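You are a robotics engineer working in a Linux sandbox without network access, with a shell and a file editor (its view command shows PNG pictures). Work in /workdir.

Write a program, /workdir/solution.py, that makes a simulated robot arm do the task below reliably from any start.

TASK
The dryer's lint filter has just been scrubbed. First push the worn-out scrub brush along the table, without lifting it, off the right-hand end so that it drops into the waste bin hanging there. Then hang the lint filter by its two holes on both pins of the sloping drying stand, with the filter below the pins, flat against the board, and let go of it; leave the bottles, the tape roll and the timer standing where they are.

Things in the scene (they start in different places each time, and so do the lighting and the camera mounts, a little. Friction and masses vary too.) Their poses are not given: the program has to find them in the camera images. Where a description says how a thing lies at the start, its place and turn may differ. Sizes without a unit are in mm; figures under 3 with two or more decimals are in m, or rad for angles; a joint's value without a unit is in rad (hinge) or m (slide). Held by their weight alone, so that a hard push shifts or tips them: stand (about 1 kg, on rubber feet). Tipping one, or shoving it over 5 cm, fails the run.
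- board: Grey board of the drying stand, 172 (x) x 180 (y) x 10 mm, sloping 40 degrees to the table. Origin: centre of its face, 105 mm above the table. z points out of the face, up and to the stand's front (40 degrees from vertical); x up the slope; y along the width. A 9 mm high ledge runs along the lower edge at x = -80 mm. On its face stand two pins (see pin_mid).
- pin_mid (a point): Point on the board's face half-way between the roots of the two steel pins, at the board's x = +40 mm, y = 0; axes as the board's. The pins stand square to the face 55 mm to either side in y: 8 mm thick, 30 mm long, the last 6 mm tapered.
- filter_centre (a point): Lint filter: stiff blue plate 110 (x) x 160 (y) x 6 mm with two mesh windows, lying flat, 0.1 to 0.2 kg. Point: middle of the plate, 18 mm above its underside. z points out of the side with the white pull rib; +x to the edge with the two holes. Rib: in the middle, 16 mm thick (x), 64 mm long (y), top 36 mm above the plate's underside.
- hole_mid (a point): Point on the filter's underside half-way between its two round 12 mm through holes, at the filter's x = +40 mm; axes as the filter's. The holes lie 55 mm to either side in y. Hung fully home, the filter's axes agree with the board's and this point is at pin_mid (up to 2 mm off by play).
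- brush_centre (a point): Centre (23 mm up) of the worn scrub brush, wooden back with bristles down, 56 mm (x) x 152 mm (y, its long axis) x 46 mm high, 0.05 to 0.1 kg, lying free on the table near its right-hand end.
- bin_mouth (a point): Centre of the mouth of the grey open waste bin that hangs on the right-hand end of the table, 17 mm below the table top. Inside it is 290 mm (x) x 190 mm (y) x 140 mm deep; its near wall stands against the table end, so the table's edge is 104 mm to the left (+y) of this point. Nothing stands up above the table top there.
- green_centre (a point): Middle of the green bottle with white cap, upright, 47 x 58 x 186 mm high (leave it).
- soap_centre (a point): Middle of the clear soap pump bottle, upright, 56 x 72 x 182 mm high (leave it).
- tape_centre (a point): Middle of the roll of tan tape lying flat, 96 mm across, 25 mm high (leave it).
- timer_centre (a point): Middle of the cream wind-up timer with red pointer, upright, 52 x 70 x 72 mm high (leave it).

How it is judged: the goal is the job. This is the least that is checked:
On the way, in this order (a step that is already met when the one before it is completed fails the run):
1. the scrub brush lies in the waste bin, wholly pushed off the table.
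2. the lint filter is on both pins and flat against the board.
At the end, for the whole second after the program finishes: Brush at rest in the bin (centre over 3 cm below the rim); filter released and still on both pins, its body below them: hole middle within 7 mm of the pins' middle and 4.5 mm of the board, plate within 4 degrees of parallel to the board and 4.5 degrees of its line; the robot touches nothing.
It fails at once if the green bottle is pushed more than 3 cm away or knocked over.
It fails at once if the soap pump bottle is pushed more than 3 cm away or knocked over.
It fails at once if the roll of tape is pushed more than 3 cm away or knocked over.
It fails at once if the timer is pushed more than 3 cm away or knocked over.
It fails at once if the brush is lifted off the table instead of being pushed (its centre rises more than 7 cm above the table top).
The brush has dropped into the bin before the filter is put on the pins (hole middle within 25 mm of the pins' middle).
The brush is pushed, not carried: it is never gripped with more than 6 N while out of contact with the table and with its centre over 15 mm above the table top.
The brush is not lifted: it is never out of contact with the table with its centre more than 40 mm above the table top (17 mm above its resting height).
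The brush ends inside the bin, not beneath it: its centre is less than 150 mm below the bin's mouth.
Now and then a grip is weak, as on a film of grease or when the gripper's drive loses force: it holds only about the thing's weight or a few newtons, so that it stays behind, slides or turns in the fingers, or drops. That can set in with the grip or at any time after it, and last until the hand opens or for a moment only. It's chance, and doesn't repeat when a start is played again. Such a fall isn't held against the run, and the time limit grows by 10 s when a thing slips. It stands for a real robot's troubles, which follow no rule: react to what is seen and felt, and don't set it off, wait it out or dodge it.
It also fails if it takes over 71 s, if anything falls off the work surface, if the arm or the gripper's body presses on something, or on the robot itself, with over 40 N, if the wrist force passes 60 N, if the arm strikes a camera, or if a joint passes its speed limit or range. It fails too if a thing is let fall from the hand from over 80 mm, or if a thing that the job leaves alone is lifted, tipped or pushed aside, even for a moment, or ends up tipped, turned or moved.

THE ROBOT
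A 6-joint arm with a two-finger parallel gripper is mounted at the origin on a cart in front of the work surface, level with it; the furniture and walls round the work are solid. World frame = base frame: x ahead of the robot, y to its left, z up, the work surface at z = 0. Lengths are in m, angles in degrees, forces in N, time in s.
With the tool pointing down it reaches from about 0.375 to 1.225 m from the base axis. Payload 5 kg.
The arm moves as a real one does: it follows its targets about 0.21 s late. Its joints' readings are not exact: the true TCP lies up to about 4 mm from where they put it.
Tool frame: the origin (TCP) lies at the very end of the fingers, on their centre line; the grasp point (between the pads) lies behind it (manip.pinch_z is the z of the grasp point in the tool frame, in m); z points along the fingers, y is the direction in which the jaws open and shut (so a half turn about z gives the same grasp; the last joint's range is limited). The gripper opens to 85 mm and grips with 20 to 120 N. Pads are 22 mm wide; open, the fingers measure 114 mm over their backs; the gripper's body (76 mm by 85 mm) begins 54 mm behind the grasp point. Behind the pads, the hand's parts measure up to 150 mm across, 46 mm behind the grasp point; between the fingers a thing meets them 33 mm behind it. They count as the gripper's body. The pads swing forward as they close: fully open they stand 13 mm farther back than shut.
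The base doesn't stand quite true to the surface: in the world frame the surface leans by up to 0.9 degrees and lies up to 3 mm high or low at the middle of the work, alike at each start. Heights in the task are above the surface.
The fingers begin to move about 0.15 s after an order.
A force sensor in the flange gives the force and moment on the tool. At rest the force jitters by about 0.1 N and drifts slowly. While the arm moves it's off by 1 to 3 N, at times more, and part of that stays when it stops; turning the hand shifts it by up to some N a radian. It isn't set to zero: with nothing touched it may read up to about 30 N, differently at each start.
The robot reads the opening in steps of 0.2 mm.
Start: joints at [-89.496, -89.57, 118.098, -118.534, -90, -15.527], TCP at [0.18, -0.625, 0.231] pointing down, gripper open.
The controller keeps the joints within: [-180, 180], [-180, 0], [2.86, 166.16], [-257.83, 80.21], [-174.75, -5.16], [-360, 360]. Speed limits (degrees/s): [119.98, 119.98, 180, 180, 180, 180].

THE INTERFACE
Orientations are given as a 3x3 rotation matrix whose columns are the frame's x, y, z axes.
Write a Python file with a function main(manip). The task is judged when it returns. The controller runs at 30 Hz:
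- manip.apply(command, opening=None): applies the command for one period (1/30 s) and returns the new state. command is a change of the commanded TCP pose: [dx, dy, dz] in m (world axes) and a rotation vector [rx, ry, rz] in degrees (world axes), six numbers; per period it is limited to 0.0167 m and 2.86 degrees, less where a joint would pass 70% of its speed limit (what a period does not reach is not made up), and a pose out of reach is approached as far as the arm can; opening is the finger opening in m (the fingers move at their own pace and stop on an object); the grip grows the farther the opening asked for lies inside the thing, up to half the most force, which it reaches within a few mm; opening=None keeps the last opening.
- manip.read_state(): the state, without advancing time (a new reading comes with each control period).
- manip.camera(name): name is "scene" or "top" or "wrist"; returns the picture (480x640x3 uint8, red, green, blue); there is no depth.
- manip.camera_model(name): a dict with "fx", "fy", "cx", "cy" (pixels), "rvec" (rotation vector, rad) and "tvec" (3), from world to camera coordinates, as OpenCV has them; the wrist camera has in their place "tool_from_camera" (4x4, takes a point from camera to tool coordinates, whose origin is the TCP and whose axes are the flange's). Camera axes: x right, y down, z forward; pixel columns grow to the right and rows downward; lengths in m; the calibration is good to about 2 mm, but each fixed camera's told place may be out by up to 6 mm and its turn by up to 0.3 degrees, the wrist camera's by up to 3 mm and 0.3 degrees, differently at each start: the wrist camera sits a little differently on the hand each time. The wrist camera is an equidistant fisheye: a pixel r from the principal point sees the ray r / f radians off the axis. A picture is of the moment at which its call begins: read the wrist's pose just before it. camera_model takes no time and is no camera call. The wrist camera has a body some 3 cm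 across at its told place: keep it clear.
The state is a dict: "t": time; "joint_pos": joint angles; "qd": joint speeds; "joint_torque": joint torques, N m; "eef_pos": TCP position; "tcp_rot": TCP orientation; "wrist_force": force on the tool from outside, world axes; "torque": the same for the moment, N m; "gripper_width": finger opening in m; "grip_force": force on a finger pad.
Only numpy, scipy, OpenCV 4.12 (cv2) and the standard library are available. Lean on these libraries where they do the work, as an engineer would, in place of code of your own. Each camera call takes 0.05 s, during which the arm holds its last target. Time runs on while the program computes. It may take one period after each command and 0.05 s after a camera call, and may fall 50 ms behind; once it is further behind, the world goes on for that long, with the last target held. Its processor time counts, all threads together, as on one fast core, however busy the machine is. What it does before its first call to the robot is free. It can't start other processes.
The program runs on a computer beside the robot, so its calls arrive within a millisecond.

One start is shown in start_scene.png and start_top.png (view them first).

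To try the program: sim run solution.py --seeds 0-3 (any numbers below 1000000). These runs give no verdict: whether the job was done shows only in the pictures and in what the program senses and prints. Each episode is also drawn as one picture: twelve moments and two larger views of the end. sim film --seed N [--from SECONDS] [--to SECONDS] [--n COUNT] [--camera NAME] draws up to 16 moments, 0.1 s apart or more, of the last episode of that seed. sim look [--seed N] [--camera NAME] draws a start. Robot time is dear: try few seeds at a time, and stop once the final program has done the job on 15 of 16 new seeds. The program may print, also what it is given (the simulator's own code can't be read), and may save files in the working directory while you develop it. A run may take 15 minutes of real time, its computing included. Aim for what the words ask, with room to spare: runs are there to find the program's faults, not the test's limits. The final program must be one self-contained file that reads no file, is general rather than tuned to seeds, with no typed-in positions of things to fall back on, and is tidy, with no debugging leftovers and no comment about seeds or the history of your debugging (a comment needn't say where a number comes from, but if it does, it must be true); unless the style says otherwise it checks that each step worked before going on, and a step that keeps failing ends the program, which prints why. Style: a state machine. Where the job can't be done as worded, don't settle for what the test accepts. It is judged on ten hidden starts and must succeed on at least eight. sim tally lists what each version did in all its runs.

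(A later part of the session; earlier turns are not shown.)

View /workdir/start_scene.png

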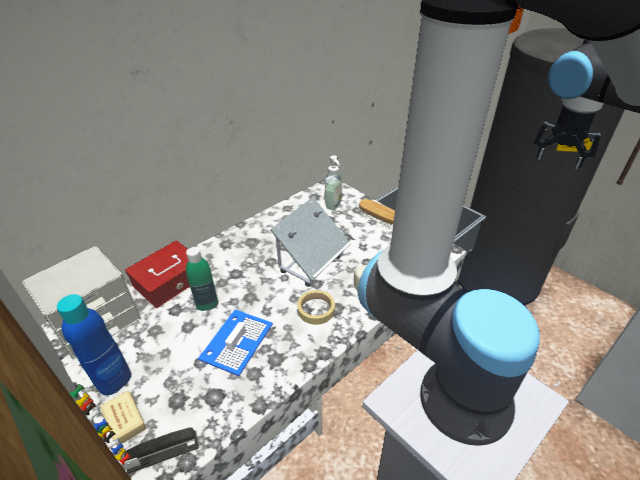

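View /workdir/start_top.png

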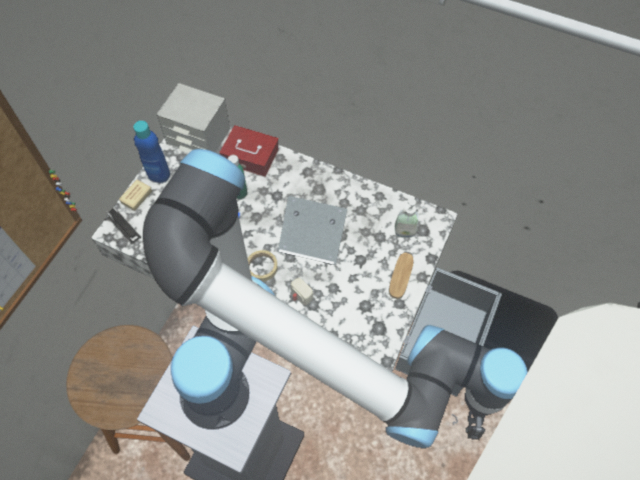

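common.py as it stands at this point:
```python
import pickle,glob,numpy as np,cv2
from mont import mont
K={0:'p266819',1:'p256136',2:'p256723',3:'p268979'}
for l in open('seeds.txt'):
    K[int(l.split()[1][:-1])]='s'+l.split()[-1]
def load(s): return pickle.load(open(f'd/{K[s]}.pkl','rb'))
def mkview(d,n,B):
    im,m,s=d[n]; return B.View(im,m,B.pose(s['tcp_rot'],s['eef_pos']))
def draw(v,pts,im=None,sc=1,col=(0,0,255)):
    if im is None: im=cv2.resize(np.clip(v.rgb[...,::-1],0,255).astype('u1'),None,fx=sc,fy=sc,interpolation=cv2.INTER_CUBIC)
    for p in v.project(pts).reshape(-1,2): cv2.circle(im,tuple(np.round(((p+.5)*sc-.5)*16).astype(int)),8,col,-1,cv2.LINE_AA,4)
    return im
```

```bash
cd /workdir; cat > solution.py <<'E'
"""Push the scrub brush into the waste bin, then hang the lint filter on the stand's pins.

The fixed cameras find things roughly and the wrist camera measures them closely. Pins and held
filter are measured by that same camera, so its mounting error drops out of their alignment.
Job is the state machine; Arm moves the robot; the functions before them see and plan.
Poses are 4x4 matrices, lengths are in m and angles in degrees unless named otherwise.
"""
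from collections import Counter, namedtuple

import cv2
import numpy as np
from numpy.linalg import inv, norm
from scipy.ndimage import uniform_filter1d
from scipy.optimize import least_squares
from scipy.spatial.transform import Rotation

cv2.setNumThreads(1)

# Sizes of the things (HALF: half sizes in their own x and y).
BOARD_HALF, BOARD_HEIGHT, BOARD_SLOPE = (0.086, 0.090), 0.105, 40
PINS = np.array([[0.040, -0.055, 0], [0.040, 0.055, 0]])  # also the filter's holes
PIN_LENGTH, PIN_RADIUS, WASHER_RADIUS = 0.030, 0.004, 0.008
PLATE_HALF, PLATE_THICKNESS, HOLE_RADIUS = (0.055, 0.080), 0.006, 0.006
WINDOWS, WINDOW_HALF, MESH_LEVEL = [(-0.014, -0.043, 0), (-0.014, 0.043, 0)], (0.030, 0.027), 0.004
RIB_TOP = 0.036
BRUSH_HALF, BRUSH_TOP, BRUSH_WIDEST_LEVEL = (0.028, 0.076), 0.046, 0.036
BRUSH_GYRATION = 0.045
BIN_HALF, BIN_LEVEL, BIN_FROM_EDGE = (0.145, 0.095), -0.017, 0.104
TIMER_TOP, BOTTLE_TOP, BOTTLE_RADIUS = 0.072, 0.186, 0.038
PAD_HALF_WIDTH, FINGER_THICKNESS = 0.011, 0.0145

# Motion.
RATE = 30
TRAVEL_LEVEL = 0.25   # TCP height that clears the bottles, also with the filter in the hand
PUSH_LEVEL = 0.016    # TCP height above the table while pushing
PUSH_GAP = 0.008      # between fingers and brush on the way down
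STANDOFF = 0.042      # filter's underside above the board before it goes on the pins
WIDE_OPEN, RIB_OPEN = 0.085, 0.048


class Failure(Exception):
    """The job cannot go on."""


# ---------------------------------------------------------------- geometry

def pose(rot=np.eye(3), pos=(0, 0, 0)):
    out = np.eye(4)
    out[:3, :3], out[:3, 3] = rot, pos
    return out


def shift(x=0.0, y=0.0, z=0.0):
    return pose(pos=(x, y, z))


def turn(axis, degrees):
    return pose(Rotation.from_euler(axis, degrees, degrees=True).as_matrix())


def carry(frame, points):
    """Points given in a frame, expressed in that frame's parent."""
    return np.asarray(points) @ frame[:3, :3].T + frame[:3, 3]


def apart(a, b):
    """Distance and angle between two poses."""
    between = inv(a) @ b
    return norm(between[:3, 3]), np.degrees(Rotation.from_matrix(between[:3, :3]).magnitude())


def at_level(frame, z):
    return pose(frame[:3, :3], (frame[0, 3], frame[1, 3], z))


def hand_down(x, y, z, heading=0.0):
    """Hand pointing down; its camera side faces -y at heading 0 and +x at heading 90."""
    return shift(x, y, z) @ turn("z", heading - 90) @ turn("x", 180)


def grid(xs, ys, z):
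    x, y = np.meshgrid(xs, ys, indexing="ij")
    return np.stack([x, y, np.full_like(x, z)], -1)


def rectangle(half, step):
    """Points along a rectangle's sides, and their outward normals."""
    points, normals = [], []
    for axis in (0, 1):
        count = int(2 * half[1 - axis] / step)
        for sign in (1, -1):
            normal = np.tile(sign * np.eye(3)[axis], (count, 1))
            side = normal * half[axis]
            side[:, 1 - axis] = ((np.arange(count) + 0.5) / count * 2 - 1) * half[1 - axis]
            points.append(side)
            normals.append(normal)
    return np.vstack(points), np.vstack(normals)


def circle(radius, count):
    """Points round a circle, and their outward normals."""
    angle = np.linspace(0, 2 * np.pi, count, endpoint=False)
    normals = np.c_[np.cos(angle), np.sin(angle), np.zeros(count)]
    return radius * normals, normals


def upright_stand(x, y, yaw):
    return shift(x, y, BOARD_HEIGHT) @ turn("z", yaw) @ turn("y", -BOARD_SLOPE)


# The tool in the filter's frame when it grips the rib, with the camera over one of the holes.
GRIP = hand_down(0, 0, 0.012)


# ---------------------------------------------------------------- pictures

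def pick(image, pixels):
    """The image's values at a 2-D array of pixel positions; zero outside the picture."""
    return cv2.remap(image, pixels.astype(np.float32), None, cv2.INTER_LINEAR)


def blobs(mask, least_area):
    """Masks of the connected regions of at least that area, the largest first."""
    _, labels, stats, _ = cv2.connectedComponentsWithStats(mask.astype(np.uint8))
    areas = stats[1:, cv2.CC_STAT_AREA]
    return [labels == i + 1 for i in np.argsort(-areas) if areas[i] >= least_area]


def opened(mask, size):
    return cv2.morphologyEx(mask.astype(np.uint8), cv2.MORPH_OPEN, np.ones((size, size))) > 0


def roughness(grey, size):
    """Local standard deviation as a share of the local mean."""
    mean = cv2.blur(grey, (size, size))
    return np.sqrt(np.maximum(cv2.blur(grey**2, (size, size)) - mean**2, 0)) / (mean + 1)


def bounding_box(points):
    """Centre, (short, long) sides and direction of the short side of the least box round points."""
    centre, (short, long), angle = cv2.minAreaRect(points[:, :2].astype(np.float32))
    if short > long:
        short, long, angle = long, short, angle + 90
    return np.array(centre), np.array([short, long]), angle


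class View:
    """A picture with the place and the lens of the camera that took it."""

    def __init__(self, image, model, tool):
        self.rgb = image.astype(np.float32)
        self.grey = cv2.cvtColor(self.rgb, cv2.COLOR_RGB2GRAY)
        self.focal = np.array([model["fx"], model["fy"]])
        self.centre = np.array([model["cx"], model["cy"]])
        self.tool = tool
        self.fisheye = "tool_from_camera" in model
        if self.fisheye:
            self.frame = tool @ model["tool_from_camera"]
        else:
            self.frame = inv(pose(cv2.Rodrigues(model["rvec"])[0], model["tvec"]))
        self.from_world = inv(self.frame)
        self.eye = self.frame[:3, 3]

    def project(self, points):
        p = carry(self.from_world, points)
        if self.fisheye:
            off_axis = np.hypot(p[..., 0], p[..., 1]) + 1e-12
            scale = np.arctan2(off_axis, p[..., 2]) / off_axis
        else:
            scale = 1 / np.maximum(p[..., 2], 1e-3)
        return p[..., :2] * scale[..., None] * self.focal + self.centre

    def normalised(self, pixels):
        """Where the pixels' rays meet the plane z = 1 of the camera."""
        q = (np.asarray(pixels, float) - self.centre) / self.focal
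        if self.fisheye:
            angle = norm(q, axis=-1, keepdims=True) + 1e-12
            q = q * np.tan(angle) / angle
        return q

    def on_level(self, pixels, z):
        rays = np.c_[self.normalised(pixels), np.ones(len(pixels))] @ self.frame[:3, :3].T
        return self.eye + rays * (z - self.eye[2]) / rays[:, 2:]

    def sample(self, image, points):
        return pick(image, self.project(points))

    def tints(self, table):
        """How yellow and how green each pixel is, taking the table cloth for neutral."""
        cloth = self.sample(self.rgb, table.spots(0.02, 0)).reshape(-1, 3)
        cloth = cloth[cloth.min(1) > 90]
        white = np.median(cloth / cloth.mean(1, keepdims=True), 0) if len(cloth) else np.ones(3)
        r, g, b = cv2.split(cv2.GaussianBlur(self.rgb, (0, 0), 0.8) / white.astype(np.float32))
        level = (r + g + b) / 3 + 20
        return ((r + g) / 2 - b) / level, (g - r) / level


def fit_edges(guess, views, features, outline, reaches):
    """Refine a pose until the model's outline lies on the edges in the pictures.

    outline(eye) gives the points and normals that a camera at eye (model frame) should see.
    A one-channel feature must fall along the normal; in a colour one any change is an edge.
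    Returns the pose and the share of the outline that has an edge within a pixel.
    """
    frame = guess
    for reach in reaches:
        steps = np.arange(-reach - 2, reach + 2.1, 0.5)
        matches, total = [], 0
        for view, feature in zip(views, features):
            points, normals = outline(carry(inv(frame), view.eye))
            total += len(points)
            pixels = view.project(carry(frame, points))
            along = view.project(carry(frame, points + 1e-4 * np.cross([0, 0, 1], normals))) - pixels
            across = np.c_[-along[:, 1], along[:, 0]] / norm(along, axis=1, keepdims=True)
            lines = pixels[:, None] + across[:, None] * steps[:, None]
            profile = pick(feature, lines)
            change = profile[:, :-4] - profile[:, 4:]
            change = norm(change, axis=2) if change.ndim == 3 else change
            rows, peak = np.arange(len(points)), change[:, 1:-1].argmax(1) + 1
            before, top, after = (change[rows, peak + i] for i in (-1, 0, 1))
            offset = steps[peak + 2] + 0.25 * (after - before) / (2 * top - before - after + 1e-6)
            # Black beside the edge is the gripper or the picture's border, not the thing.
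            flanks = pick(view.rgb, lines).max(2)[rows[:, None], peak[:, None] + [-1, 5] if False else np.clip(peak[:, None] + [-3, 7], 0, len(steps) - 1)]
            good = (top > 1) & (top >= np.maximum(before, after)) & (flanks.min(1) > 45)
            matches.append((view, points[good], (pixels + across * offset[:, None])[good], across[good]))
        if sum(len(match[1]) for match in matches) < 20:
            return guess, 0.0

        def moved(x):
            return frame @ pose(cv2.Rodrigues(x[3:])[0], x[:3])

        def misfit(x):
            at = moved(x)
            return np.concatenate([((view.project(carry(at, points)) - edge) * across).sum(1)
                                   for view, points, edge, across in matches])

        fit = least_squares(misfit, np.zeros(6), loss="cauchy", f_scale=reach / 6,
                            x_scale=[1, 1, 1, 15, 15, 15], max_nfev=8)
        frame = moved(fit.x)
    return frame, (np.abs(fit.fun) < 1).sum() / total


# ---------------------------------------------------------------- finding the things

class Table(namedtuple("Table", "near far right left")):
    def spots(self, step, z, margin=0.0):
        return grid(np.arange(self.near - margin, self.far + margin, step),
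                    np.arange(self.right - margin, self.left + margin, step), z)


def find_table(top):
    """The bounds of the patterned, colourless cloth within the arm's reach."""
    spots = grid(np.arange(0.15, 1.2, 0.004), np.arange(-1.0, 1.0, 0.004), 0)
    rgb = top.sample(top.rgb, spots)
    grey = rgb.mean(2)
    white = (grey > 0.8 * np.percentile(grey, 97)) & (np.ptp(rgb, axis=2) < 0.15 * grey)
    patterned = (white & (roughness(grey, 7) > 0.08)).astype(np.uint8)
    regions = blobs(opened(cv2.morphologyEx(patterned, cv2.MORPH_CLOSE, np.ones((11, 11))), 15), 3000)
    if not regions:
        return None
    cloth = spots[np.any(regions, 0)]
    return Table(cloth[:, 0].min(), cloth[:, 0].max(), cloth[:, 1].min(), cloth[:, 1].max())


def find_bin(view, table):
    """Centre of the bin's mouth: where its two ends and outer side best follow edges."""
    step, rim = 0.002, 0.003
    spots = table._replace(right=table.right - 0.24, left=table.right).spots(step, BIN_LEVEL, 0.02)
    shade = np.log(view.sample(view.grey, spots) + 10)
    across_x, across_y = (np.minimum(np.abs(slope), 0.05) / 0.05 for slope in np.gradient(shade))
    hx, hy = (int(round((half + rim) / step)) for half in BIN_HALF)
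    ends, side = cv2.blur(across_x, (2 * hy - 10, 5)), cv2.blur(across_y, (5, 2 * hx - 10))
    lines = np.stack([np.roll(ends, hx, 0), np.roll(ends, -hx, 0), np.roll(side, hy, 1)])
    score = lines.mean(0) + lines.min(0)
    score[:hx] = score[-hx:] = 0
    score[np.abs(spots[..., 1] + BIN_FROM_EDGE - table.right) > 0.025] = 0
    best = np.unravel_index(score.argmax(), score.shape)
    return spots[best] if score[best] > 0.5 else None


def find_brush(view, table, ground=0.0):
    """(x, y, heading) of the brush; heading is that of the long side's normal towards the bin."""
    spots = table.spots(0.002, ground + BRUSH_WIDEST_LEVEL)
    wood = view.sample(view.tints(table)[0], spots) > 0.2
    for blob in blobs(opened(wood, 3), 1200):
        centre, sides, angle = bounding_box(spots[blob])
        if np.all(np.abs(sides - 2 * np.array(BRUSH_HALF)) < (0.018, 0.025)):
            return np.array([*centre, angle % 180 - 90])
    return None


def brush_in_bin(view, table, mouth):
    """Whether wood shows through the bin's mouth, small enough to be lying deep inside."""
    spots = mouth + grid(*(np.arange(-half, half, 0.002) for half in BIN_HALF), 0)
    wood = blobs(view.sample(view.tints(table)[0], spots) > 0.2, 100)
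    return bool(wood) and bounding_box(spots[wood[0]])[1][1] < 1.8 * BRUSH_HALF[1]


def find_stand(views, table):
    """Rough pose of the board: an even grey patch of its shape, unlike what lies round it."""
    spots = table.spots(0.006, BOARD_HEIGHT, -0.06)
    even = [roughness(view.sample(view.grey, spots), 7) < 0.06 for view in views]
    spots = spots[np.all(even, 0)]
    if not len(spots):
        return None
    edge, normals = rectangle(BOARD_HALF, 0.02)
    inset = np.where(normals[:, :1] < 0, 0.022, 0.007)  # farther in at the ledge
    probes = np.vstack([edge - normals * inset, edge + normals * 0.007])
    best_score, best = 0.25, None
    for yaw in range(-60, 61, 5):
        points = spots[:, None] + probes @ upright_stand(0, 0, yaw)[:3, :3].T
        score = 0
        for view in views:
            grey = view.sample(view.grey, points)
            level = np.median(grey[:, :len(edge)], 1, keepdims=True)
            inner, outer = np.split(np.minimum(np.abs(grey - level) / (0.2 * level + 1), 1), 2, 1)
            score += (outer.mean(1) - 1.5 * inner.mean(1)) / len(views)
        if score.max() > best_score:
            best_score, best = score.max(), upright_stand(*spots[score.argmax(), :2], yaw)
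    return best


def centre_on_pins(view, board):
    """The rough board pose, moved in its plane onto the two dark washers at the pins' roots."""
    step, slack = 0.001, 0.030
    xs, ys = np.arange(-0.015, 0.0151, step), np.arange(-0.070, 0.0701, step)
    strip = grid(xs + PINS[0, 0], ys, 0)
    template = np.all([norm(strip - pin, axis=2) > WASHER_RADIUS for pin in PINS], 0)
    area = grid(np.arange(xs[0] - slack, xs[-1] + slack, step) + PINS[0, 0],
                np.arange(ys[0] - slack, ys[-1] + slack, step), 0)
    best_score, best = 0.45, None
    for angle in range(-10, 11, 2):
        turned = board @ turn("z", angle)
        scores = cv2.matchTemplate(view.sample(view.grey, carry(turned, area)),
                                   template.astype(np.float32), cv2.TM_CCOEFF_NORMED)
        _, score, _, (col, row) = cv2.minMaxLoc(scores)
        if score > best_score:
            best_score, best = score, turned @ shift(row * step - slack, col * step - slack)
    return best


def board_outline(eye):
    """The board's upper and side edges, and the washers' rims where the pins don't hide them."""
    points, normals = rectangle(BOARD_HALF, 0.006)
    keep = points[:, 0] > -0.07
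    parts = [(points[keep], normals[keep])]
    ring, outward = circle(WASHER_RADIUS, 40)
    for pin in PINS:
        lean = (pin - eye) * PIN_LENGTH / (eye[2] - PIN_LENGTH) * (1, 1, 0)
        along = np.clip(ring @ lean / (lean @ lean + 1e-12), 0, 1)
        free = norm(ring - along[:, None] * lean, axis=1) > PIN_RADIUS + 0.002
        parts.append((pin + ring[free], outward[free]))
    return [np.vstack(part) for part in zip(*parts)]


def fit_board(views, guess):
    features = [cv2.GaussianBlur(view.rgb, (0, 0), 0.7) / 8 for view in views]
    board, share = fit_edges(guess, views, features, board_outline, (6, 3, 2))
    slope = np.degrees(np.arccos(board[2, 2]))
    return board if share > 0.5 and abs(slope - BOARD_SLOPE) < 4 else None


def filter_outline(eye):
    """Where the filter's blue ends: at the foot of walls that face the camera, else at their top."""
    ring, from_hole = circle(HOLE_RADIUS, 16)
    frame, from_window = rectangle(WINDOW_HALF, 0.008)
    walls = [(*rectangle(PLATE_HALF, 0.005), 0.0)]
    walls += [(ring + hole, -from_hole, 0.0) for hole in PINS]
    walls += [(frame + window, -from_window, MESH_LEVEL) for window in WINDOWS]
    for points, normals, foot in walls:
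        points[:, 2] = np.where(((eye - points) * normals).sum(1) > 0, foot, PLATE_THICKNESS)
    return [np.vstack([wall[i] for wall in walls]) for i in (0, 1)]


def blueness(view):
    return view.rgb[..., 2] - view.rgb[..., 0]


def fit_filter(view, guess, reaches=(12, 5, 2)):
    """The filter's pose (origin mid-underside) and the share of its outline that fits."""
    return fit_edges(guess, [view], [blueness(view) / 25], filter_outline, reaches)


def filter_guesses(view, table):
    """Poses that would explain each blue patch: flat on the table, or tilted to fit its corners."""
    blue = blueness(view) > 0.4 * (view.rgb[..., 2] + 40)
    corners = np.array([(-1, -1, 0), (-1, 1, 0), (1, 1, 0), (1, -1, 0)]) * (*PLATE_HALF, 0.0)
    for blob in blobs(blue, 300)[:4]:
        hull = cv2.convexHull(cv2.findNonZero(blob.astype(np.uint8)))
        centre, sides, angle = bounding_box(view.on_level(hull[:, 0], PLATE_THICKNESS))
        if np.all(np.abs(sides - 2 * np.array(PLATE_HALF)) < 0.03):
            yield from (shift(*centre) @ turn("z", angle + flip) for flip in (0, 180))
        if len(hull) < 4:
            continue
        quad = view.normalised(cv2.approxPolyN(hull, 4).reshape(-1, 2))
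        for first in range(4):
            _, rvecs, tvecs, errors = cv2.solvePnPGeneric(
                corners, np.roll(quad, first, 0), np.eye(3), None, flags=cv2.SOLVEPNP_IPPE)
            for rvec, tvec, error in zip(rvecs, tvecs, errors):
                face = view.frame @ pose(cv2.Rodrigues(rvec)[0], tvec.ravel())
                x, y, z = face[:3, 3]
                if error[0] * tvec[2, 0] < 0.006 and -0.06 < z < 0.25 and table.near < x < table.far:
                    yield face @ shift(z=-PLATE_THICKNESS)


def find_filter(view, table, hints=()):
    """The pose of the filter, however it lies, or None."""
    best_share, best = 0.45, None
    for guess in (*hints, *filter_guesses(view, table)):
        found, share = fit_filter(view, guess, (6, 3, 2))
        if share > best_share:
            best_share, best = share, found
        if share > 0.8:
            break
    return best


def rib_shows(view, plate):
    """Whether the white rib covers the plate's middle, as it does when the right side is up."""
    rib = carry(plate, grid(np.linspace(-0.003, 0.003, 3), np.linspace(-0.02, 0.02, 9), RIB_TOP))
    return np.mean(view.sample(blueness(view), rib) < 40) > 0.8


def find_obstacles(wrist, top, table, ground, board, brush):
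    """Points on the upper outlines of the stand, the bottles, the timer and the tape."""
    stand = np.vstack([rectangle(np.add(BOARD_HALF, 0.004), 0.008)[0], PINS + (0, 0, PIN_LENGTH)])
    found = [carry(board, stand + (0, 0, 0.005))]
    spots = table.spots(0.003, ground)
    local = carry(inv(board), spots + (0, 0, BOARD_HEIGHT))
    elsewhere = (np.abs(local[..., 0]) > 0.06) | (np.abs(local[..., 1]) > BOARD_HALF[1] + 0.005)
    elsewhere &= box_gap(carry(inv(hand_down(*brush[:2], 0, brush[2])), spots), BRUSH_HALF) > 0.008
    yellow, green = wrist.tints(table)
    # Something upright stands where its colour shows both low down and higher up.
    cream = np.all([wrist.sample(yellow, spots + (0, 0, z)) > 0.05 for z in (0.015, 0.05)], 0)
    for blob in blobs(opened(cream & elsewhere, 3), 40):
        found.append(spots[blob & (cv2.erode(blob.astype(np.uint8), None) == 0)] + (0, 0, TIMER_TOP))
    # A bottle stands where the two cameras' views of green cross.
    green_from_top = top.tints(table)[1]
    crossing = np.any([(wrist.sample(green, spots + (0, 0, z)) > 0.06)
                       & (top.sample(green_from_top, spots + (0, 0, z)) > 0.06)
                       for z in np.arange(0.05, 0.15, 0.015)], 0)
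    for blob in blobs(crossing & elsewhere, 40):
        found.append(spots[blob].mean(0) + circle(BOTTLE_RADIUS, 24)[0] + (0, 0, BOTTLE_TOP))
    return np.vstack(found)


# ---------------------------------------------------------------- planning the push

Stroke = namedtuple("Stroke", "cost clearance opening brush_path brush_from_hand")


def box_gap(points, half, centre=(0, 0)):
    """Distance in the xy plane from points to a box."""
    return norm(np.maximum(np.abs(points[..., :2] - centre) - half, 0), axis=-1)


def steer(brush, mouth, curvatures, length):
    """Path (x, y, heading) on which two fingers can steer the brush over the table's edge."""
    step, most_heading, most_sideslip = 0.005, np.radians(40), np.radians(15)
    edge = mouth[1] + BIN_FROM_EDGE
    x, y, heading = brush[0], brush[1], np.radians(brush[2])
    path = [(x, y, heading)]
    while y > edge - 0.045 and len(path) * step < length:
        wanted = np.arctan2(mouth[0] - x, max(y - edge, 0.04)) if y > edge else heading
        error = np.clip(wanted, -most_heading, most_heading) - heading
        heading += step * np.clip(error / 0.02, *curvatures)
        course = heading + np.clip(wanted - heading, -most_sideslip, most_sideslip)
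        x, y = x + step * np.sin(course), y - step * np.cos(course)
        path.append((x, y, heading))
    return np.array(path) * (1, 1, 180 / np.pi)


def clearance(path, offset, opening, obstacles, ground):
    """Least gap between the obstacles and the brush or the hand behind it, along a stroke."""
    behind = BRUSH_HALF[0] + PAD_HALF_WIDTH
    path = np.vstack([path[:1], path[::2]])
    back = np.full((len(path), 1), behind)
    back[0] += PUSH_GAP
    sin, cos = np.sin(np.radians(path[:, 2:])), np.cos(np.radians(path[:, 2:]))
    dx, dy = obstacles[:, 0] - path[:, :1], obstacles[:, 1] - path[:, 1:2]
    ahead, aside = dx * sin - dy * cos, dx * cos + dy * sin
    from_brush = box_gap(np.stack([ahead, aside], -1), (0, BRUSH_HALF[1] - 0.022)) - BRUSH_HALF[0]
    from_hand = np.stack([ahead + back, np.abs(aside - offset)], -1)
    # Fingers, knuckles, body and camera: height above the TCP, half sizes, centre.
    parts = [(0.0, (0.013, FINGER_THICKNESS / 2), (0, (opening + FINGER_THICKNESS) / 2)),
             (0.030, (0.014, opening / 2 + 0.033), (0, 0)),
             (0.050, (0.020, opening / 2 + 0.033), (0, 0)),
             (0.072, (0.038, 0.060), (0, 0)),
             (0.120, (0.020, 0.035), (0.066, 0))]
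    gaps = [np.hypot(box_gap(from_hand, half, centre),
                     np.maximum(ground + PUSH_LEVEL + height - obstacles[:, 2], 0)).min()
            for height, half, centre in parts]
    return min(from_brush[3:].min(initial=1.0), *gaps)


def plan_stroke(brush, mouth, obstacles, ground):
    """The best push against the brush's long side.

    Fingers on both sides of its middle steer it all the way. Where there is no room for them,
    a short nudge off the middle makes room.
    """
    strokes = []
    for opening in (0.075, 0.06, 0.045, 0.03, 0.0):
        for offset in np.arange(-0.05, 0.051, 0.01):
            if abs(offset) + opening / 2 > 0.055:
                continue
            levers = offset + np.array([-1, 1]) * (opening / 2 + 0.003)
            steering = levers[0] < -0.012 and levers[1] > 0.012
            curvatures = levers / BRUSH_GYRATION**2 * (0.8 if steering else 1)
            path = steer(brush, mouth, curvatures, 0.6 if steering else 0.035)
            gap = clearance(path, offset, opening, obstacles, ground)
            if steering:
                at_edge = path[np.argmin(np.abs(path[:, 1] - mouth[1] - BIN_FROM_EDGE))]
                cost = max(abs(at_edge[0] - mouth[0]) - 0.02, 0) + abs(offset) + 0.3 * (0.075 - opening)
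            else:
                cost = 0.1 + 0.1 * abs(offset)
            cost += 2 * max(0.025 - gap, 0) + 20 * max(0.010 - gap, 0)
            # The tool's y runs against the offset, and its z points down.
            hand = shift(-BRUSH_HALF[0] - PAD_HALF_WIDTH, -offset)
            strokes.append(Stroke(cost, gap, opening, path, hand))
    return min(strokes, key=lambda stroke: stroke.cost)


# ---------------------------------------------------------------- the robot

class Arm:
    """Smooth, force-guarded moves of the TCP, the gripper and the cameras."""

    NEUTRAL = Rotation.from_matrix(hand_down(0, 0, 0)[:3, :3])

    def __init__(self, manip):
        self.manip = manip
        self.state = manip.read_state()
        self.target = self.tool

    @property
    def tool(self):
        return pose(self.state["tcp_rot"], self.state["eef_pos"])

    @property
    def holding(self):
        return 0.009 < self.state["gripper_width"] < 0.03

    def step(self, target, opening=None):
        rotation = Rotation.from_matrix(target[:3, :3] @ self.target[:3, :3].T)
        command = np.r_[target[:3, 3] - self.target[:3, 3], rotation.as_rotvec(degrees=True)]
        self.state = self.manip.apply(command, opening)
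        self.target = target

    def settle(self):
        """Wait until the arm has come to rest."""
        for tick in range(RATE):
            self.step(self.target)
            if tick >= 6 and np.abs(self.state["qd"]).max() < 0.4:
                break

    def trajectory(self, poses, speed, turn_rate, ramp):
        """One pose per period. Turns are counted from NEUTRAL, so the wrist never winds up."""
        poses = np.array([self.target, *poses])
        turns = (Rotation.from_matrix(poses[:, :3, :3]) * self.NEUTRAL.inv()).as_rotvec(degrees=True)
        knots = np.c_[poses[:, :3, 3], turns]
        legs = np.diff(knots, axis=0)
        spans = np.maximum(norm(legs[:, :3], axis=1) / speed, norm(legs[:, 3:], axis=1) / turn_rate)
        times = np.r_[0, np.cumsum(spans + 1e-6)] * RATE
        half = int(ramp * RATE / 2)
        ticks = np.arange(1 - half, times[-1] + half + 1)
        track = np.stack([np.interp(ticks, times, column) for column in knots.T], 1)
        track = uniform_filter1d(track, 2 * half + 1, axis=0, mode="nearest")
        rotations = (Rotation.from_rotvec(track[:, 3:], degrees=True) * self.NEUTRAL).as_matrix()
        return [pose(rot, pos) for rot, pos in zip(rotations, track[:, :3])]

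    def move(self, *poses, speed=0.3, turn_rate=55, ramp=0.35, opening=None, force=15, loaded=False):
        """Pass through the poses and come to rest; True if the last one was reached.

        Stops short when the wrist force changes by more than force, or a load leaves the hand.
        """
        rest = self.state["wrist_force"]
        track = self.trajectory(poses, speed, turn_rate, ramp)
        for target in track + track[-1:] * 6:
            self.step(target, opening)
            if norm(self.state["wrist_force"] - rest) > force or (loaded and not self.holding):
                self.halt()
                return False
        for _ in range(RATE):
            if np.abs(self.state["qd"]).max() < 0.4:
                break
            self.step(self.target)
        if apart(self.tool, self.target)[0] > 0.003:  # the controller has cut the commands short
            self.target = self.tool
            return False
        return True

    def halt(self):
        """Take back the commanded motion that the arm has not yet made."""
        for target in self.trajectory([self.tool], 0.35, 60, 0):
            self.step(target)
        self.settle()

    def go(self, *poses, **options):
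        """A move that nothing should be in the way of."""
        if not self.move(*poses, **options):
            raise Failure("the arm was stopped on its way")

    def travel(self, *poses, **options):
        """Rise above everything, cross over to the first pose and go on through the others."""
        legs = [at_level(end, TRAVEL_LEVEL) for end in (self.target, poses[0]) if end[2, 3] < TRAVEL_LEVEL]
        self.go(*legs, *poses, **options)

    def set_fingers(self, opening):
        """Order an opening and wait until the fingers stand still."""
        widths = []
        while len(widths) < 9 or (np.ptp(widths[-4:]) > 0.0003 and len(widths) < 2 * RATE):
            self.step(self.target, opening)
            widths.append(self.state["gripper_width"])

    def look(self, camera="wrist"):
        self.state = self.manip.read_state()
        return View(self.manip.camera(camera), self.manip.camera_model(camera), self.tool)


# ---------------------------------------------------------------- the state machine

class Job:
    """Each state does one step, checks it and returns the next state (None when done)."""

    MOST_VISITS = 5

    def __init__(self, manip):
        self.arm = Arm(manip)
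        self.top = self.table = self.mouth = self.board = self.brush = self.stroke = None
        self.ground = 0.0     # height of the table, as the wrist camera sees it
        self.plate = None     # where the filter last lay
        self.in_hand = None   # the held filter in the tool's frame
        self.blocked = 0
        self.trouble = None

    def run(self):
        visits = Counter()
        state = self.survey
        while state:
            visits[state] += 1
            if visits[state] > self.MOST_VISITS:
                raise Failure(f"{state.__name__} keeps failing: {self.trouble}")
            print(f"{self.arm.state['t']:5.1f} s  {state.__name__}")
            state = state()

    def recover(self, trouble, state):
        print(f"         {trouble}")
        self.trouble = trouble
        return state

    # The layout

    def survey(self):
        self.top, scene = self.arm.look("top"), self.arm.look("scene")
        self.table = find_table(self.top)
        if self.table is None:
            return self.recover("the table is not seen", self.survey)
        self.brush = find_brush(self.top, self.table)
        self.board = find_stand([self.top, scene], self.table)
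        if self.board is None:
            return self.recover("the stand is not seen", self.survey)
        self.plate = find_filter(scene, self.table)
        return self.locate_bin

    def look_at_table_end(self, x):
        self.arm.travel(hand_down(x, self.table.right + 0.03, TRAVEL_LEVEL), opening=WIDE_OPEN)
        return self.arm.look()

    def locate_bin(self):
        middle = (self.table.near + self.table.far) / 2
        view = self.look_at_table_end(middle)
        self.mouth = find_bin(view, self.table)
        if self.mouth is None:
            return self.recover("the bin is not seen", self.locate_bin)
        if self.brush is None:
            self.brush = find_brush(self.arm.look("top"), self.table)
        return self.measure_stand

    def measure_stand(self):
        self.arm.travel(self.board @ shift(0.05, 0, 0.13) @ GRIP, opening=WIDE_OPEN)
        far = self.arm.look()
        board = centre_on_pins(far, self.board)
        if board is not None:
            board = fit_board([far], board)
        if board is not None:
            self.arm.go(board @ shift(0.02, 0.035, 0.07) @ GRIP)
            board = fit_board([far, self.arm.look()], board)
        if board is None:
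            return self.recover("the stand's pins are not seen", self.measure_stand)
        self.board, self.ground = board, board[2, 3] - BOARD_HEIGHT
        return self.locate_filter if self.stroke else self.plan_push

    # The brush

    def plan_push(self):
        if self.brush is None:
            raise Failure("the brush is not seen")
        self.arm.travel(hand_down(self.brush[0], self.brush[1] + 0.06, TRAVEL_LEVEL), opening=WIDE_OPEN)
        view = self.arm.look()
        brush = find_brush(view, self.table, self.ground)
        if brush is None:
            return self.recover("the brush is not where it was expected", self.check_bin)
        obstacles = find_obstacles(view, self.top, self.table, self.ground, self.board, brush)
        self.brush, self.stroke = brush, plan_stroke(brush, self.mouth, obstacles, self.ground)
        if self.stroke.clearance < 0.003:
            return self.recover("there is no room to push the brush", self.plan_push)
        return self.push

    def push(self):
        arm, path = self.arm, self.stroke.brush_path
        hands = [hand_down(x, y, self.ground + PUSH_LEVEL, heading) @ self.stroke.brush_from_hand
                 for x, y, heading in path]
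        start = hands[0] @ shift(-PUSH_GAP)
        arm.go(at_level(start, TRAVEL_LEVEL), at_level(start, 0.10), opening=self.stroke.opening)
        if not arm.move(start, speed=0.08, force=6):
            return self.recover("the fingers met something on the way down", self.plan_push)
        # Stop short of the edge to see that the brush is following its path.
        pause = max(np.count_nonzero(path[:, 1] > self.mouth[1] + BIN_FROM_EDGE + 0.05), 1)
        for leg in (slice(pause), slice(pause, None)):
            if not hands[leg]:
                return self.plan_push
            if not arm.move(*hands[leg], speed=0.09, turn_rate=45, ramp=0.25, force=10):
                return self.recover("the brush is stuck", self.back_off_brush)
            self.brush = path[leg][-1]
            if leg.stop:
                seen = find_brush(arm.look(), self.table, self.ground)
                if seen is None or norm(seen[:2] - self.brush[:2]) > 0.02:
                    return self.recover("the brush has strayed from its path", self.back_off_brush)
        return self.check_bin

    def back_off_brush(self):
        self.arm.go(self.arm.target @ shift(-0.005))
        return self.plan_push

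    def check_bin(self):
        view = self.look_at_table_end(self.mouth[0])
        if brush_in_bin(view, self.table, self.mouth):
            return self.locate_filter
        self.brush = find_brush(view, self.table, self.ground)
        if self.brush is None:
            return self.recover("the brush is seen neither in the bin nor on the table", self.check_bin)
        return self.recover("the brush is still on the table", self.plan_push)

    # The filter

    def locate_filter(self):
        arm = self.arm
        if self.plate is None:
            return self.search_filter
        arm.travel(hand_down(self.plate[0, 3], self.plate[1, 3], TRAVEL_LEVEL), opening=RIB_OPEN)
        view = arm.look()
        plate = find_filter(view, self.table, [self.plate])
        if plate is None:
            return self.recover("the filter is not where it was expected", self.search_filter)
        self.plate = plate
        if plate[2, 2] < np.cos(np.radians(60)) or not rib_shows(view, plate):
            return self.recover("the filter lies with its rib out of reach", self.locate_filter)
        return self.grasp

    def search_filter(self):
        """Move the arm aside and look for the filter with all the cameras."""
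        self.look_at_table_end(self.mouth[0])
        for camera in ("scene", "top", "wrist"):
            self.plate = find_filter(self.arm.look(camera), self.table)
            if self.plate is not None:
                return self.locate_filter
        return self.recover("the filter is not seen", self.search_filter)

    def grasp(self):
        arm = self.arm
        arm.travel(self.plate @ shift(z=0.07) @ GRIP, opening=RIB_OPEN)
        plate, share = fit_filter(arm.look(), self.plate)
        if share < 0.4:
            return self.recover("the filter is not seen from close by", self.locate_filter)
        self.plate = plate
        if not arm.move(plate @ shift(z=0.035) @ GRIP, plate @ GRIP, speed=0.1, force=8):
            arm.go(arm.target @ shift(z=-0.04))
            return self.recover("the fingers met something on the way to the rib", self.locate_filter)
        arm.set_fingers(0.0)
        self.in_hand = inv(GRIP)
        if self.measure_in_hand() is None:
            return self.recover("the fingers missed the rib", self.let_go)
        return self.lift

    def measure_in_hand(self):
        """Update the filter's pose in the hand. Returns how far it has moved, None if it is gone."""
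        if not self.arm.holding:
            return None
        view = self.arm.look()
        plate, share = fit_filter(view, view.tool @ self.in_hand)
        if share < 0.4:
            plate, share = fit_filter(view, view.tool @ self.in_hand, (40, 20, 10, 5, 2))
        if share < 0.4:
            return None
        before, self.in_hand = self.in_hand, inv(view.tool) @ plate
        return apart(before, self.in_hand)

    def lift(self):
        self.arm.move(self.arm.target @ shift(z=-STANDOFF), speed=0.15, loaded=True)
        moved = self.measure_in_hand()
        if moved is None or moved[0] > 0.003:
            return self.recover("the filter slips in the fingers", self.set_down)
        return self.bring_to_stand

    def hand_for(self, plate):
        return plate @ inv(self.in_hand)

    def bring_to_stand(self):
        arm = self.arm
        route = [self.hand_for(self.board @ shift(0.04, 0, 0.14)),
                 self.hand_for(self.board @ shift(z=STANDOFF + 0.015))]
        if apart(arm.target, route[-1])[0] > 0.08:
            route.insert(0, at_level(arm.target, TRAVEL_LEVEL - 0.015))
        else:
            route.pop(0)
        if not arm.move(*route, loaded=True):
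            return self.recover("the filter did not get to the stand", self.set_down)
        return self.hang

    def hang(self):
        arm = self.arm
        if self.measure_in_hand() is None:
            return self.recover("the filter is not seen in the hand", self.set_down)
        arm.move(self.hand_for(self.board @ shift(z=PIN_LENGTH + 0.006)), speed=0.08, force=6, loaded=True)
        moved = self.measure_in_hand()
        if moved is None:
            return self.recover("the filter is not seen in the hand", self.set_down)
        arm.move(*(self.hand_for(self.board @ shift(z=z)) for z in (PIN_LENGTH + 0.004, 0.0005)),
                 speed=0.025, ramp=0.2, force=5, loaded=True)
        if self.measure_in_hand() is None:
            return self.recover("the filter is not seen in the hand", self.set_down)
        aside, above, _ = self.seat_error(arm.tool @ self.in_hand)
        if aside < 0.004 and above < 0.005:
            return self.release
        arm.move(self.hand_for(self.board @ shift(z=STANDOFF + 0.015)), speed=0.08, loaded=True)
        self.blocked += 1
        return self.recover("the filter does not go onto the pins",
                            self.hang if self.blocked % 2 else self.set_down)

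    def seat_error(self, plate):
        """How far the holes are beside the pins' roots and above them, and the plate's turn."""
        holes = carry(inv(self.board) @ plate, PINS) - PINS
        return norm(holes[:, :2], axis=1).max(), np.abs(holes[:, 2]).max(), apart(self.board, plate)[1]

    def release(self):
        self.arm.set_fingers(RIB_OPEN)
        self.arm.go(self.arm.target @ shift(z=-0.08), speed=0.15)
        plate = find_filter(self.arm.look(), self.table, [self.board])
        if plate is not None:
            aside, above, angle = self.seat_error(plate)
            if aside < 0.005 and above < 0.003 and angle < 3:
                return None
        self.plate = self.board if plate is None else plate
        return self.recover("the filter does not hang flat on both pins", self.locate_filter)

    def set_down(self):
        """Put the filter, if it is still in the hand, back where it lay."""
        arm = self.arm
        if arm.holding:
            above = self.hand_for(self.plate @ shift(z=STANDOFF))
            if apart(arm.target, above)[0] > 0.08:
                arm.move(at_level(arm.target, TRAVEL_LEVEL), at_level(above, TRAVEL_LEVEL), above, loaded=True)
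            arm.move(self.hand_for(self.plate), speed=0.05, force=5, loaded=True)
        else:
            self.plate = arm.tool @ self.in_hand
        return self.let_go

    def let_go(self):
        self.arm.set_fingers(RIB_OPEN)
        self.arm.go(self.arm.target @ shift(z=-0.04))
        return self.locate_filter


def main(manip):
    try:
        Job(manip).run()
        print("Done: the brush is in the bin and the filter hangs on both pins.")
    except Failure as failure:
        print(f"Stopped: {failure}.")
E
python3 - <<'E'
s=open('/workdir/solution.py').read()
s=s.replace("""            flanks = pick(view.rgb, lines).max(2)[rows[:, None], peak[:, None] + [-1, 5] if False else np.clip(peak[:, None] + [-3, 7], 0, len(steps) - 1)]
""","""            edge = pixels + across * offset[:, None]
            flanks = pick(view.rgb, edge[:, None] + across[:, None] * [[-2.5], [2.5]]).max(2)
""").replace("(pixels + across * offset[:, None])[good]","edge[good]")
open('/workdir/solution.py','w').write(s)
E
cat > t4.py <<'E'
from common import *
import solution as B,time
np.set_printoptions(precision=3,suppress=True,linewidth=150)
def desc(T): return np.r_[T[:3,3]*1000,B.Rotation.from_matrix(T[:3,:3]).as_euler('ZYX',degrees=True)].round(2)
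for s in range(24):
    d=load(s)[0]; top,sc=[mkview(d,n,B) for n in ('top','scene')]
    t=time.time(); tb=B.find_table(top); br=B.find_brush(top,tb); t1=time.time(); bd=B.find_stand([top,sc],tb);t2=time.time(); f=B.find_filter(sc,tb); t3=time.time()
    print(s,np.array(tb),br,desc(bd)[[0,1,3]],None if f is None else (desc(f),B.fit_filter(sc,f,(2,))[1].round(2)),np.array([t1-t,t2-t1,t3-t2]))
    if s<4: print('bin',B.find_bin(mkview(load(s)[1],'wrist',B),tb))
o=[]
for f in glob.glob('d/c*'):
    L,Bd,F=pickle.load(open(f,'rb')); V=[None]+[mkview(d,'wrist',B) for d in L[1:]]
    for i in (1,2,3):
        b=B.centre_on_pins(V[i],Bd); b2=B.fit_board([V[i]],b); print(i,desc(b),desc(b2))
    b=B.fit_board(V[1:4],b2); print('all',desc(b))
    o.append(draw(V[2],B.carry(b,B.board_outline(B.carry(B.inv(b),V[2].eye))[0]),sc=2)[100:800,350:1100])
    for i in range(4,12):
        if i==4: F=B.find_filter(V[4],tb)
        t=time.time();F2,sh=B.fit_filter(V[i],F if i<8 else V[i].tool@H); H=B.inv(V[i].tool)@F2
        print(i,desc(F2),desc(B.GRIP@H),round(sh,2),round(time.time()-t,3),B.rib_shows(V[i],F2))
    o.append(draw(V[i],B.carry(F2,B.filter_outline(B.carry(B.inv(F2),V[i].eye))[0]),sc=2)[150:850,350:1100])
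cv2.imwrite('m1.png',mont(o,2))
E
python3 t4.py
```

View /workdir/m1.png

```text
0 [ 0.306  0.842 -0.412  0.22 ] [  0.515  -0.301 -14.036] [648. -52. -15.] (array([487.98, 338.54, -13.25, -78.82,  -0.74,   0.01]), np.float64(0.93)) [0.108 0.195 0.104]
bin [ 0.51  -0.524 -0.017]
1 [ 0.278  0.83  -0.404  0.268] [0.752 0.237 0.   ] [626. -14.  15.] (array([472.31, 259.15, -20.27,  21.94,  -0.14,  -1.08]), np.float64(0.96)) [0.103 0.201 0.053]
bin [ 0.484 -0.516 -0.017]
2 [ 0.31   0.846 -0.408  0.204] [ 0.444 -0.137 22.62 ] [622.  60. -15.] (array([489.73, 269.66, -17.7 , -76.37,  -0.67,   0.14]), np.float64(0.95)) [0.068 0.219 0.093]
bin [ 0.496 -0.516 -0.017]
3 [ 0.286  0.834 -0.416  0.252] [0.754 0.222 0.   ] [676.  46.   5.] (array([376.49, 267.8 , -15.28,   5.43,   0.07,  -1.69]), np.float64(0.94)) [0.099 0.211 0.054]
bin [ 0.468 -0.526 -0.017]
4 [ 0.266  0.83  -0.412  0.26 ] [0.752 0.228 0.   ] [578. -82. -15.] (array([388.79, 262.42, -10.  ,  -5.49,   0.77,  -1.49]), np.float64(0.93)) [0.069 0.186 0.08 ]
5 [ 0.282  0.834 -0.416  0.204] [ 0.44  -0.294 20.854] [606. -56.  -5.] (array([372.71, 279.2 ,  -4.83, -32.87,   1.27,  -0.44]), np.float64(0.89)) [0.093 0.179 0.085]
6 [ 0.286  0.834 -0.412  0.22 ] [ 0.429 -0.275 -3.576] [ 568. -112.   -5.] (array([414.6 , 239.68,  -1.9 ,  55.58,  -0.22,   0.37]), np.float64(0.94)) [0.07  0.198 0.054]
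7 [ 0.274  0.838 -0.412  0.236] [ 0.357 -0.305  7.125] [658. -76. -10.] (array([457.12, 348.94,  -6.48, -26.  ,   1.5 ,   0.32]), np.float64(0.89)) [0.095 0.212 0.082]
8 [ 0.286  0.834 -0.416  0.176] [ 0.433 -0.212 -6.009] [628.  52.  10.] (array([402.38, 206.22,  -5.02, -47.94,   1.26,   0.63]), np.float64(0.88)) [0.066 0.218 0.078]
9 [ 0.31   0.846 -0.436  0.208] [ 0.399 -0.192 27.979] [556.  68.  10.] (array([474.99, 302.15, -18.6 , -64.  ,  -0.25,   0.99]), np.float64(0.95)) [0.094 0.208 0.095]
10 [ 0.286  0.838 -0.408  0.24 ] [ 0.543 -0.159 29.358] [646.   0. -15.] (array([437.56, 318.58,  -3.08, -28.75,   0.44,  -0.13]), np.float64(0.95)) [0.071 0.214 0.078]
11 [ 0.294  0.826 -0.412  0.256] [0.745 0.226 0.   ] [594. -10. -15.] (array([557.98, 198.12,  -9.77,  -5.73,   0.22,  -0.79]), np.float64(0.95)) [0.067 0.184 0.085]
12 [ 0.286  0.838 -0.408  0.26 ] [0.761 0.231 0.   ] [688. -66. -10.] (array([518.82, 308.55, -10.8 ,  -3.03,   1.07,  -1.32]), np.float64(0.89)) [0.067 0.203 0.084]
13 [ 0.29   0.854 -0.408  0.284] [ 0.478 -0.256  3.691] [626. -30. -10.] (array([460.53, 235.3 ,  -5.89,  49.67,  -0.39,  -0.08]), np.float64(0.97)) [0.072 0.209 0.055]
14 [ 0.282  0.834 -0.404  0.22 ] [ 0.541 -0.165  0.   ] [630.  -2.  10.] (array([439.8 , 254.13, -13.41, -69.2 ,   0.02,   1.15]), np.float64(0.95)) [0.068 0.209 0.085]
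15 [ 0.29   0.834 -0.408  0.212] [ 0.452 -0.23  33.179] [542.  54. -15.] (array([449.17, 284.05, -12.54,  66.78,   0.3 ,   0.03]), np.float64(0.98)) [0.103 0.19  0.057]
16 [ 0.282  0.83  -0.42   0.22 ] [ 0.455 -0.271 11.31 ] [678.  18.   0.] (array([414.94, 372.06, -18.16,  48.83,  -0.52,  -0.01]), np.float64(0.95)) [0.068 0.215 0.058]
17 [ 0.282  0.83  -0.408  0.256] [0.753 0.23  0.   ] [594. -72.   0.] (array([394.15, 252.76,  -7.54, -42.23,   0.22,   0.33]), np.float64(0.96)) [0.099 0.213 0.089]
18 [ 0.286  0.834 -0.404  0.24 ] [  0.403  -0.157 -36.87 ] [592. -26. -15.] (array([501.12, 265.32, -21.5 ,  33.29,  -0.54,  -1.29]), np.float64(0.95)) [0.068 0.203 0.045]
19 [ 0.282  0.838 -0.404  0.22 ] [ 0.435 -0.317  6.582] [630.  52. -15.] (array([474.32, 306.66,  -9.23, -15.32,   1.03,  -0.72]), np.float64(0.94)) [0.094 0.223 0.089]
20 [ 0.266  0.834 -0.42   0.136] [ 0.377 -0.274  4.399] [650.  24.   0.] (array([528.63, 160.71,  -5.89, -53.78,   0.12,   1.06]), np.float64(0.95)) [0.07  0.229 0.09 ]
21 [ 0.29   0.846 -0.404  0.26 ] [ 0.603 -0.208 22.479] [674. -50. -15.] (array([452.56, 363.83, -13.03,  28.71,   0.1 ,  -1.04]), np.float64(0.95)) [0.066 0.208 0.053]
22 [ 0.266  0.834 -0.416  0.22 ] [ 0.506 -0.21  40.101] [686.  -2.   5.] (array([434.43, 272.12, -17.98, -88.92,  -1.07,   0.03]), np.float64(0.93)) [0.067 0.225 0.085]
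23 [ 0.306  0.838 -0.42   0.216] [  0.414  -0.212 -15.945] [552. -18. -15.] (array([424.66, 384.41,  -5.72, -21.17,   0.48,  -0.15]), np.float64(0.96)) [0.064 0.189 0.08 ]
1 [648.75  -2.16 105.64 -12.39 -39.97  -1.68] [653.53  -4.09 100.21 -11.68 -39.34   0.33]
2 [648.75  -2.16 105.64 -12.39 -39.97  -1.68] [654.04  -4.56  98.9  -11.35 -39.65   1.22]
3 [647.77  -2.97 105.02 -12.39 -39.97  -1.68] [653.78  -4.08  98.85 -11.33 -40.02   0.64]
all [653.67  -4.1   99.23 -11.48 -39.83   0.55]
4 [438.68 317.47  -8.39 -28.58   0.27  -0.35] [   6.05   -0.19 -248.39   -0.14    0.28   -0.35] 0.96 0.039 True
5 [438.37 317.7   -8.06 -28.61  -0.56  -0.22] [   5.8    -0.17 -108.3    -0.16   -0.57   -0.21] 0.83 0.038 True
6 [437.94 317.86  -8.06 -28.55  -1.01  -0.68] [  5.34  -0.25 -14.17  -0.11  -1.01  -0.67] 0.6 0.038 True
7 [434.81 319.78  -8.07 -28.35  -1.16  -0.72] [  1.42  -0.33 -14.34   0.1   -1.13  -0.75] 0.57 0.042 True
8 [434.35 319.69  25.76 -28.3   -1.26  -0.28] [  1.37  -0.28 -14.04   0.14  -1.27  -0.27] 0.56 0.038 True
9 [545.8   25.16 232.65 -14.86 -41.3   -0.42] [  1.33  -0.28 -14.18   0.11  -1.34  -0.33] 0.58 0.042 True
10 [593.74  12.22 111.42 -14.84 -41.48  -0.5 ] [  1.33  -0.3  -14.13   0.12  -1.51  -0.4 ] 0.58 0.038 True
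11 [623.27   4.31 136.99 -14.82 -41.35  -0.44] [  1.32  -0.29 -14.04   0.14  -1.37  -0.31] 0.58 0.042 True
1 [628.25 -18.04 107.57  15.   -40.     0.  ] [632.07 -17.   102.62  15.76 -40.42   0.38]
2 [627.51 -18.23 106.93  15.   -40.     0.  ] [632.37 -17.11 101.95  15.68 -39.94   0.1 ]
3 [627.03 -19.4  106.29  15.   -40.     0.  ] [631.02 -17.44 103.16  15.87 -38.72   1.27]
all [632.24 -17.05 101.93  15.71 -39.88   0.06]
4 [460.32 265.76  -5.44  22.28  -0.63   0.  ] [   3.04   -3.43 -245.44    0.15   -0.62    0.  ] 0.98 0.032 True
5 [460.14 265.58  -5.45  22.34  -0.59  -0.23] [   2.87   -3.62 -105.67    0.21   -0.59   -0.23] 0.85 0.04 True
6 [459.87 265.4   -5.34  22.35  -1.02  -0.47] [  2.54  -3.69 -11.45   0.21  -1.02  -0.47] 0.62 0.041 True
7 [458.96 265.01  -5.34  22.26  -1.07  -0.47] [  1.19  -3.65 -11.59   0.12  -1.04  -0.47] 0.58 0.046 True
8 [458.5  264.89  28.15  22.27  -1.16  -0.38] [  1.19  -3.66 -11.64   0.13  -1.17  -0.39] 0.59 0.046 True
9 [521.39 -45.09 234.54  15.08 -40.46  -0.37] [  1.39  -3.65 -11.76   0.07  -0.49  -0.33] 0.6 0.042 True
10 [569.12 -32.46 113.33  15.16 -41.2   -0.48] [  1.22  -3.72 -11.56   0.14  -1.22  -0.39] 0.6 0.041 True
11 [598.8  -24.51 138.85  15.16 -40.68  -0.39] [  1.32  -3.73 -11.62   0.13  -0.7   -0.3 ] 0.59 0.038 True
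```

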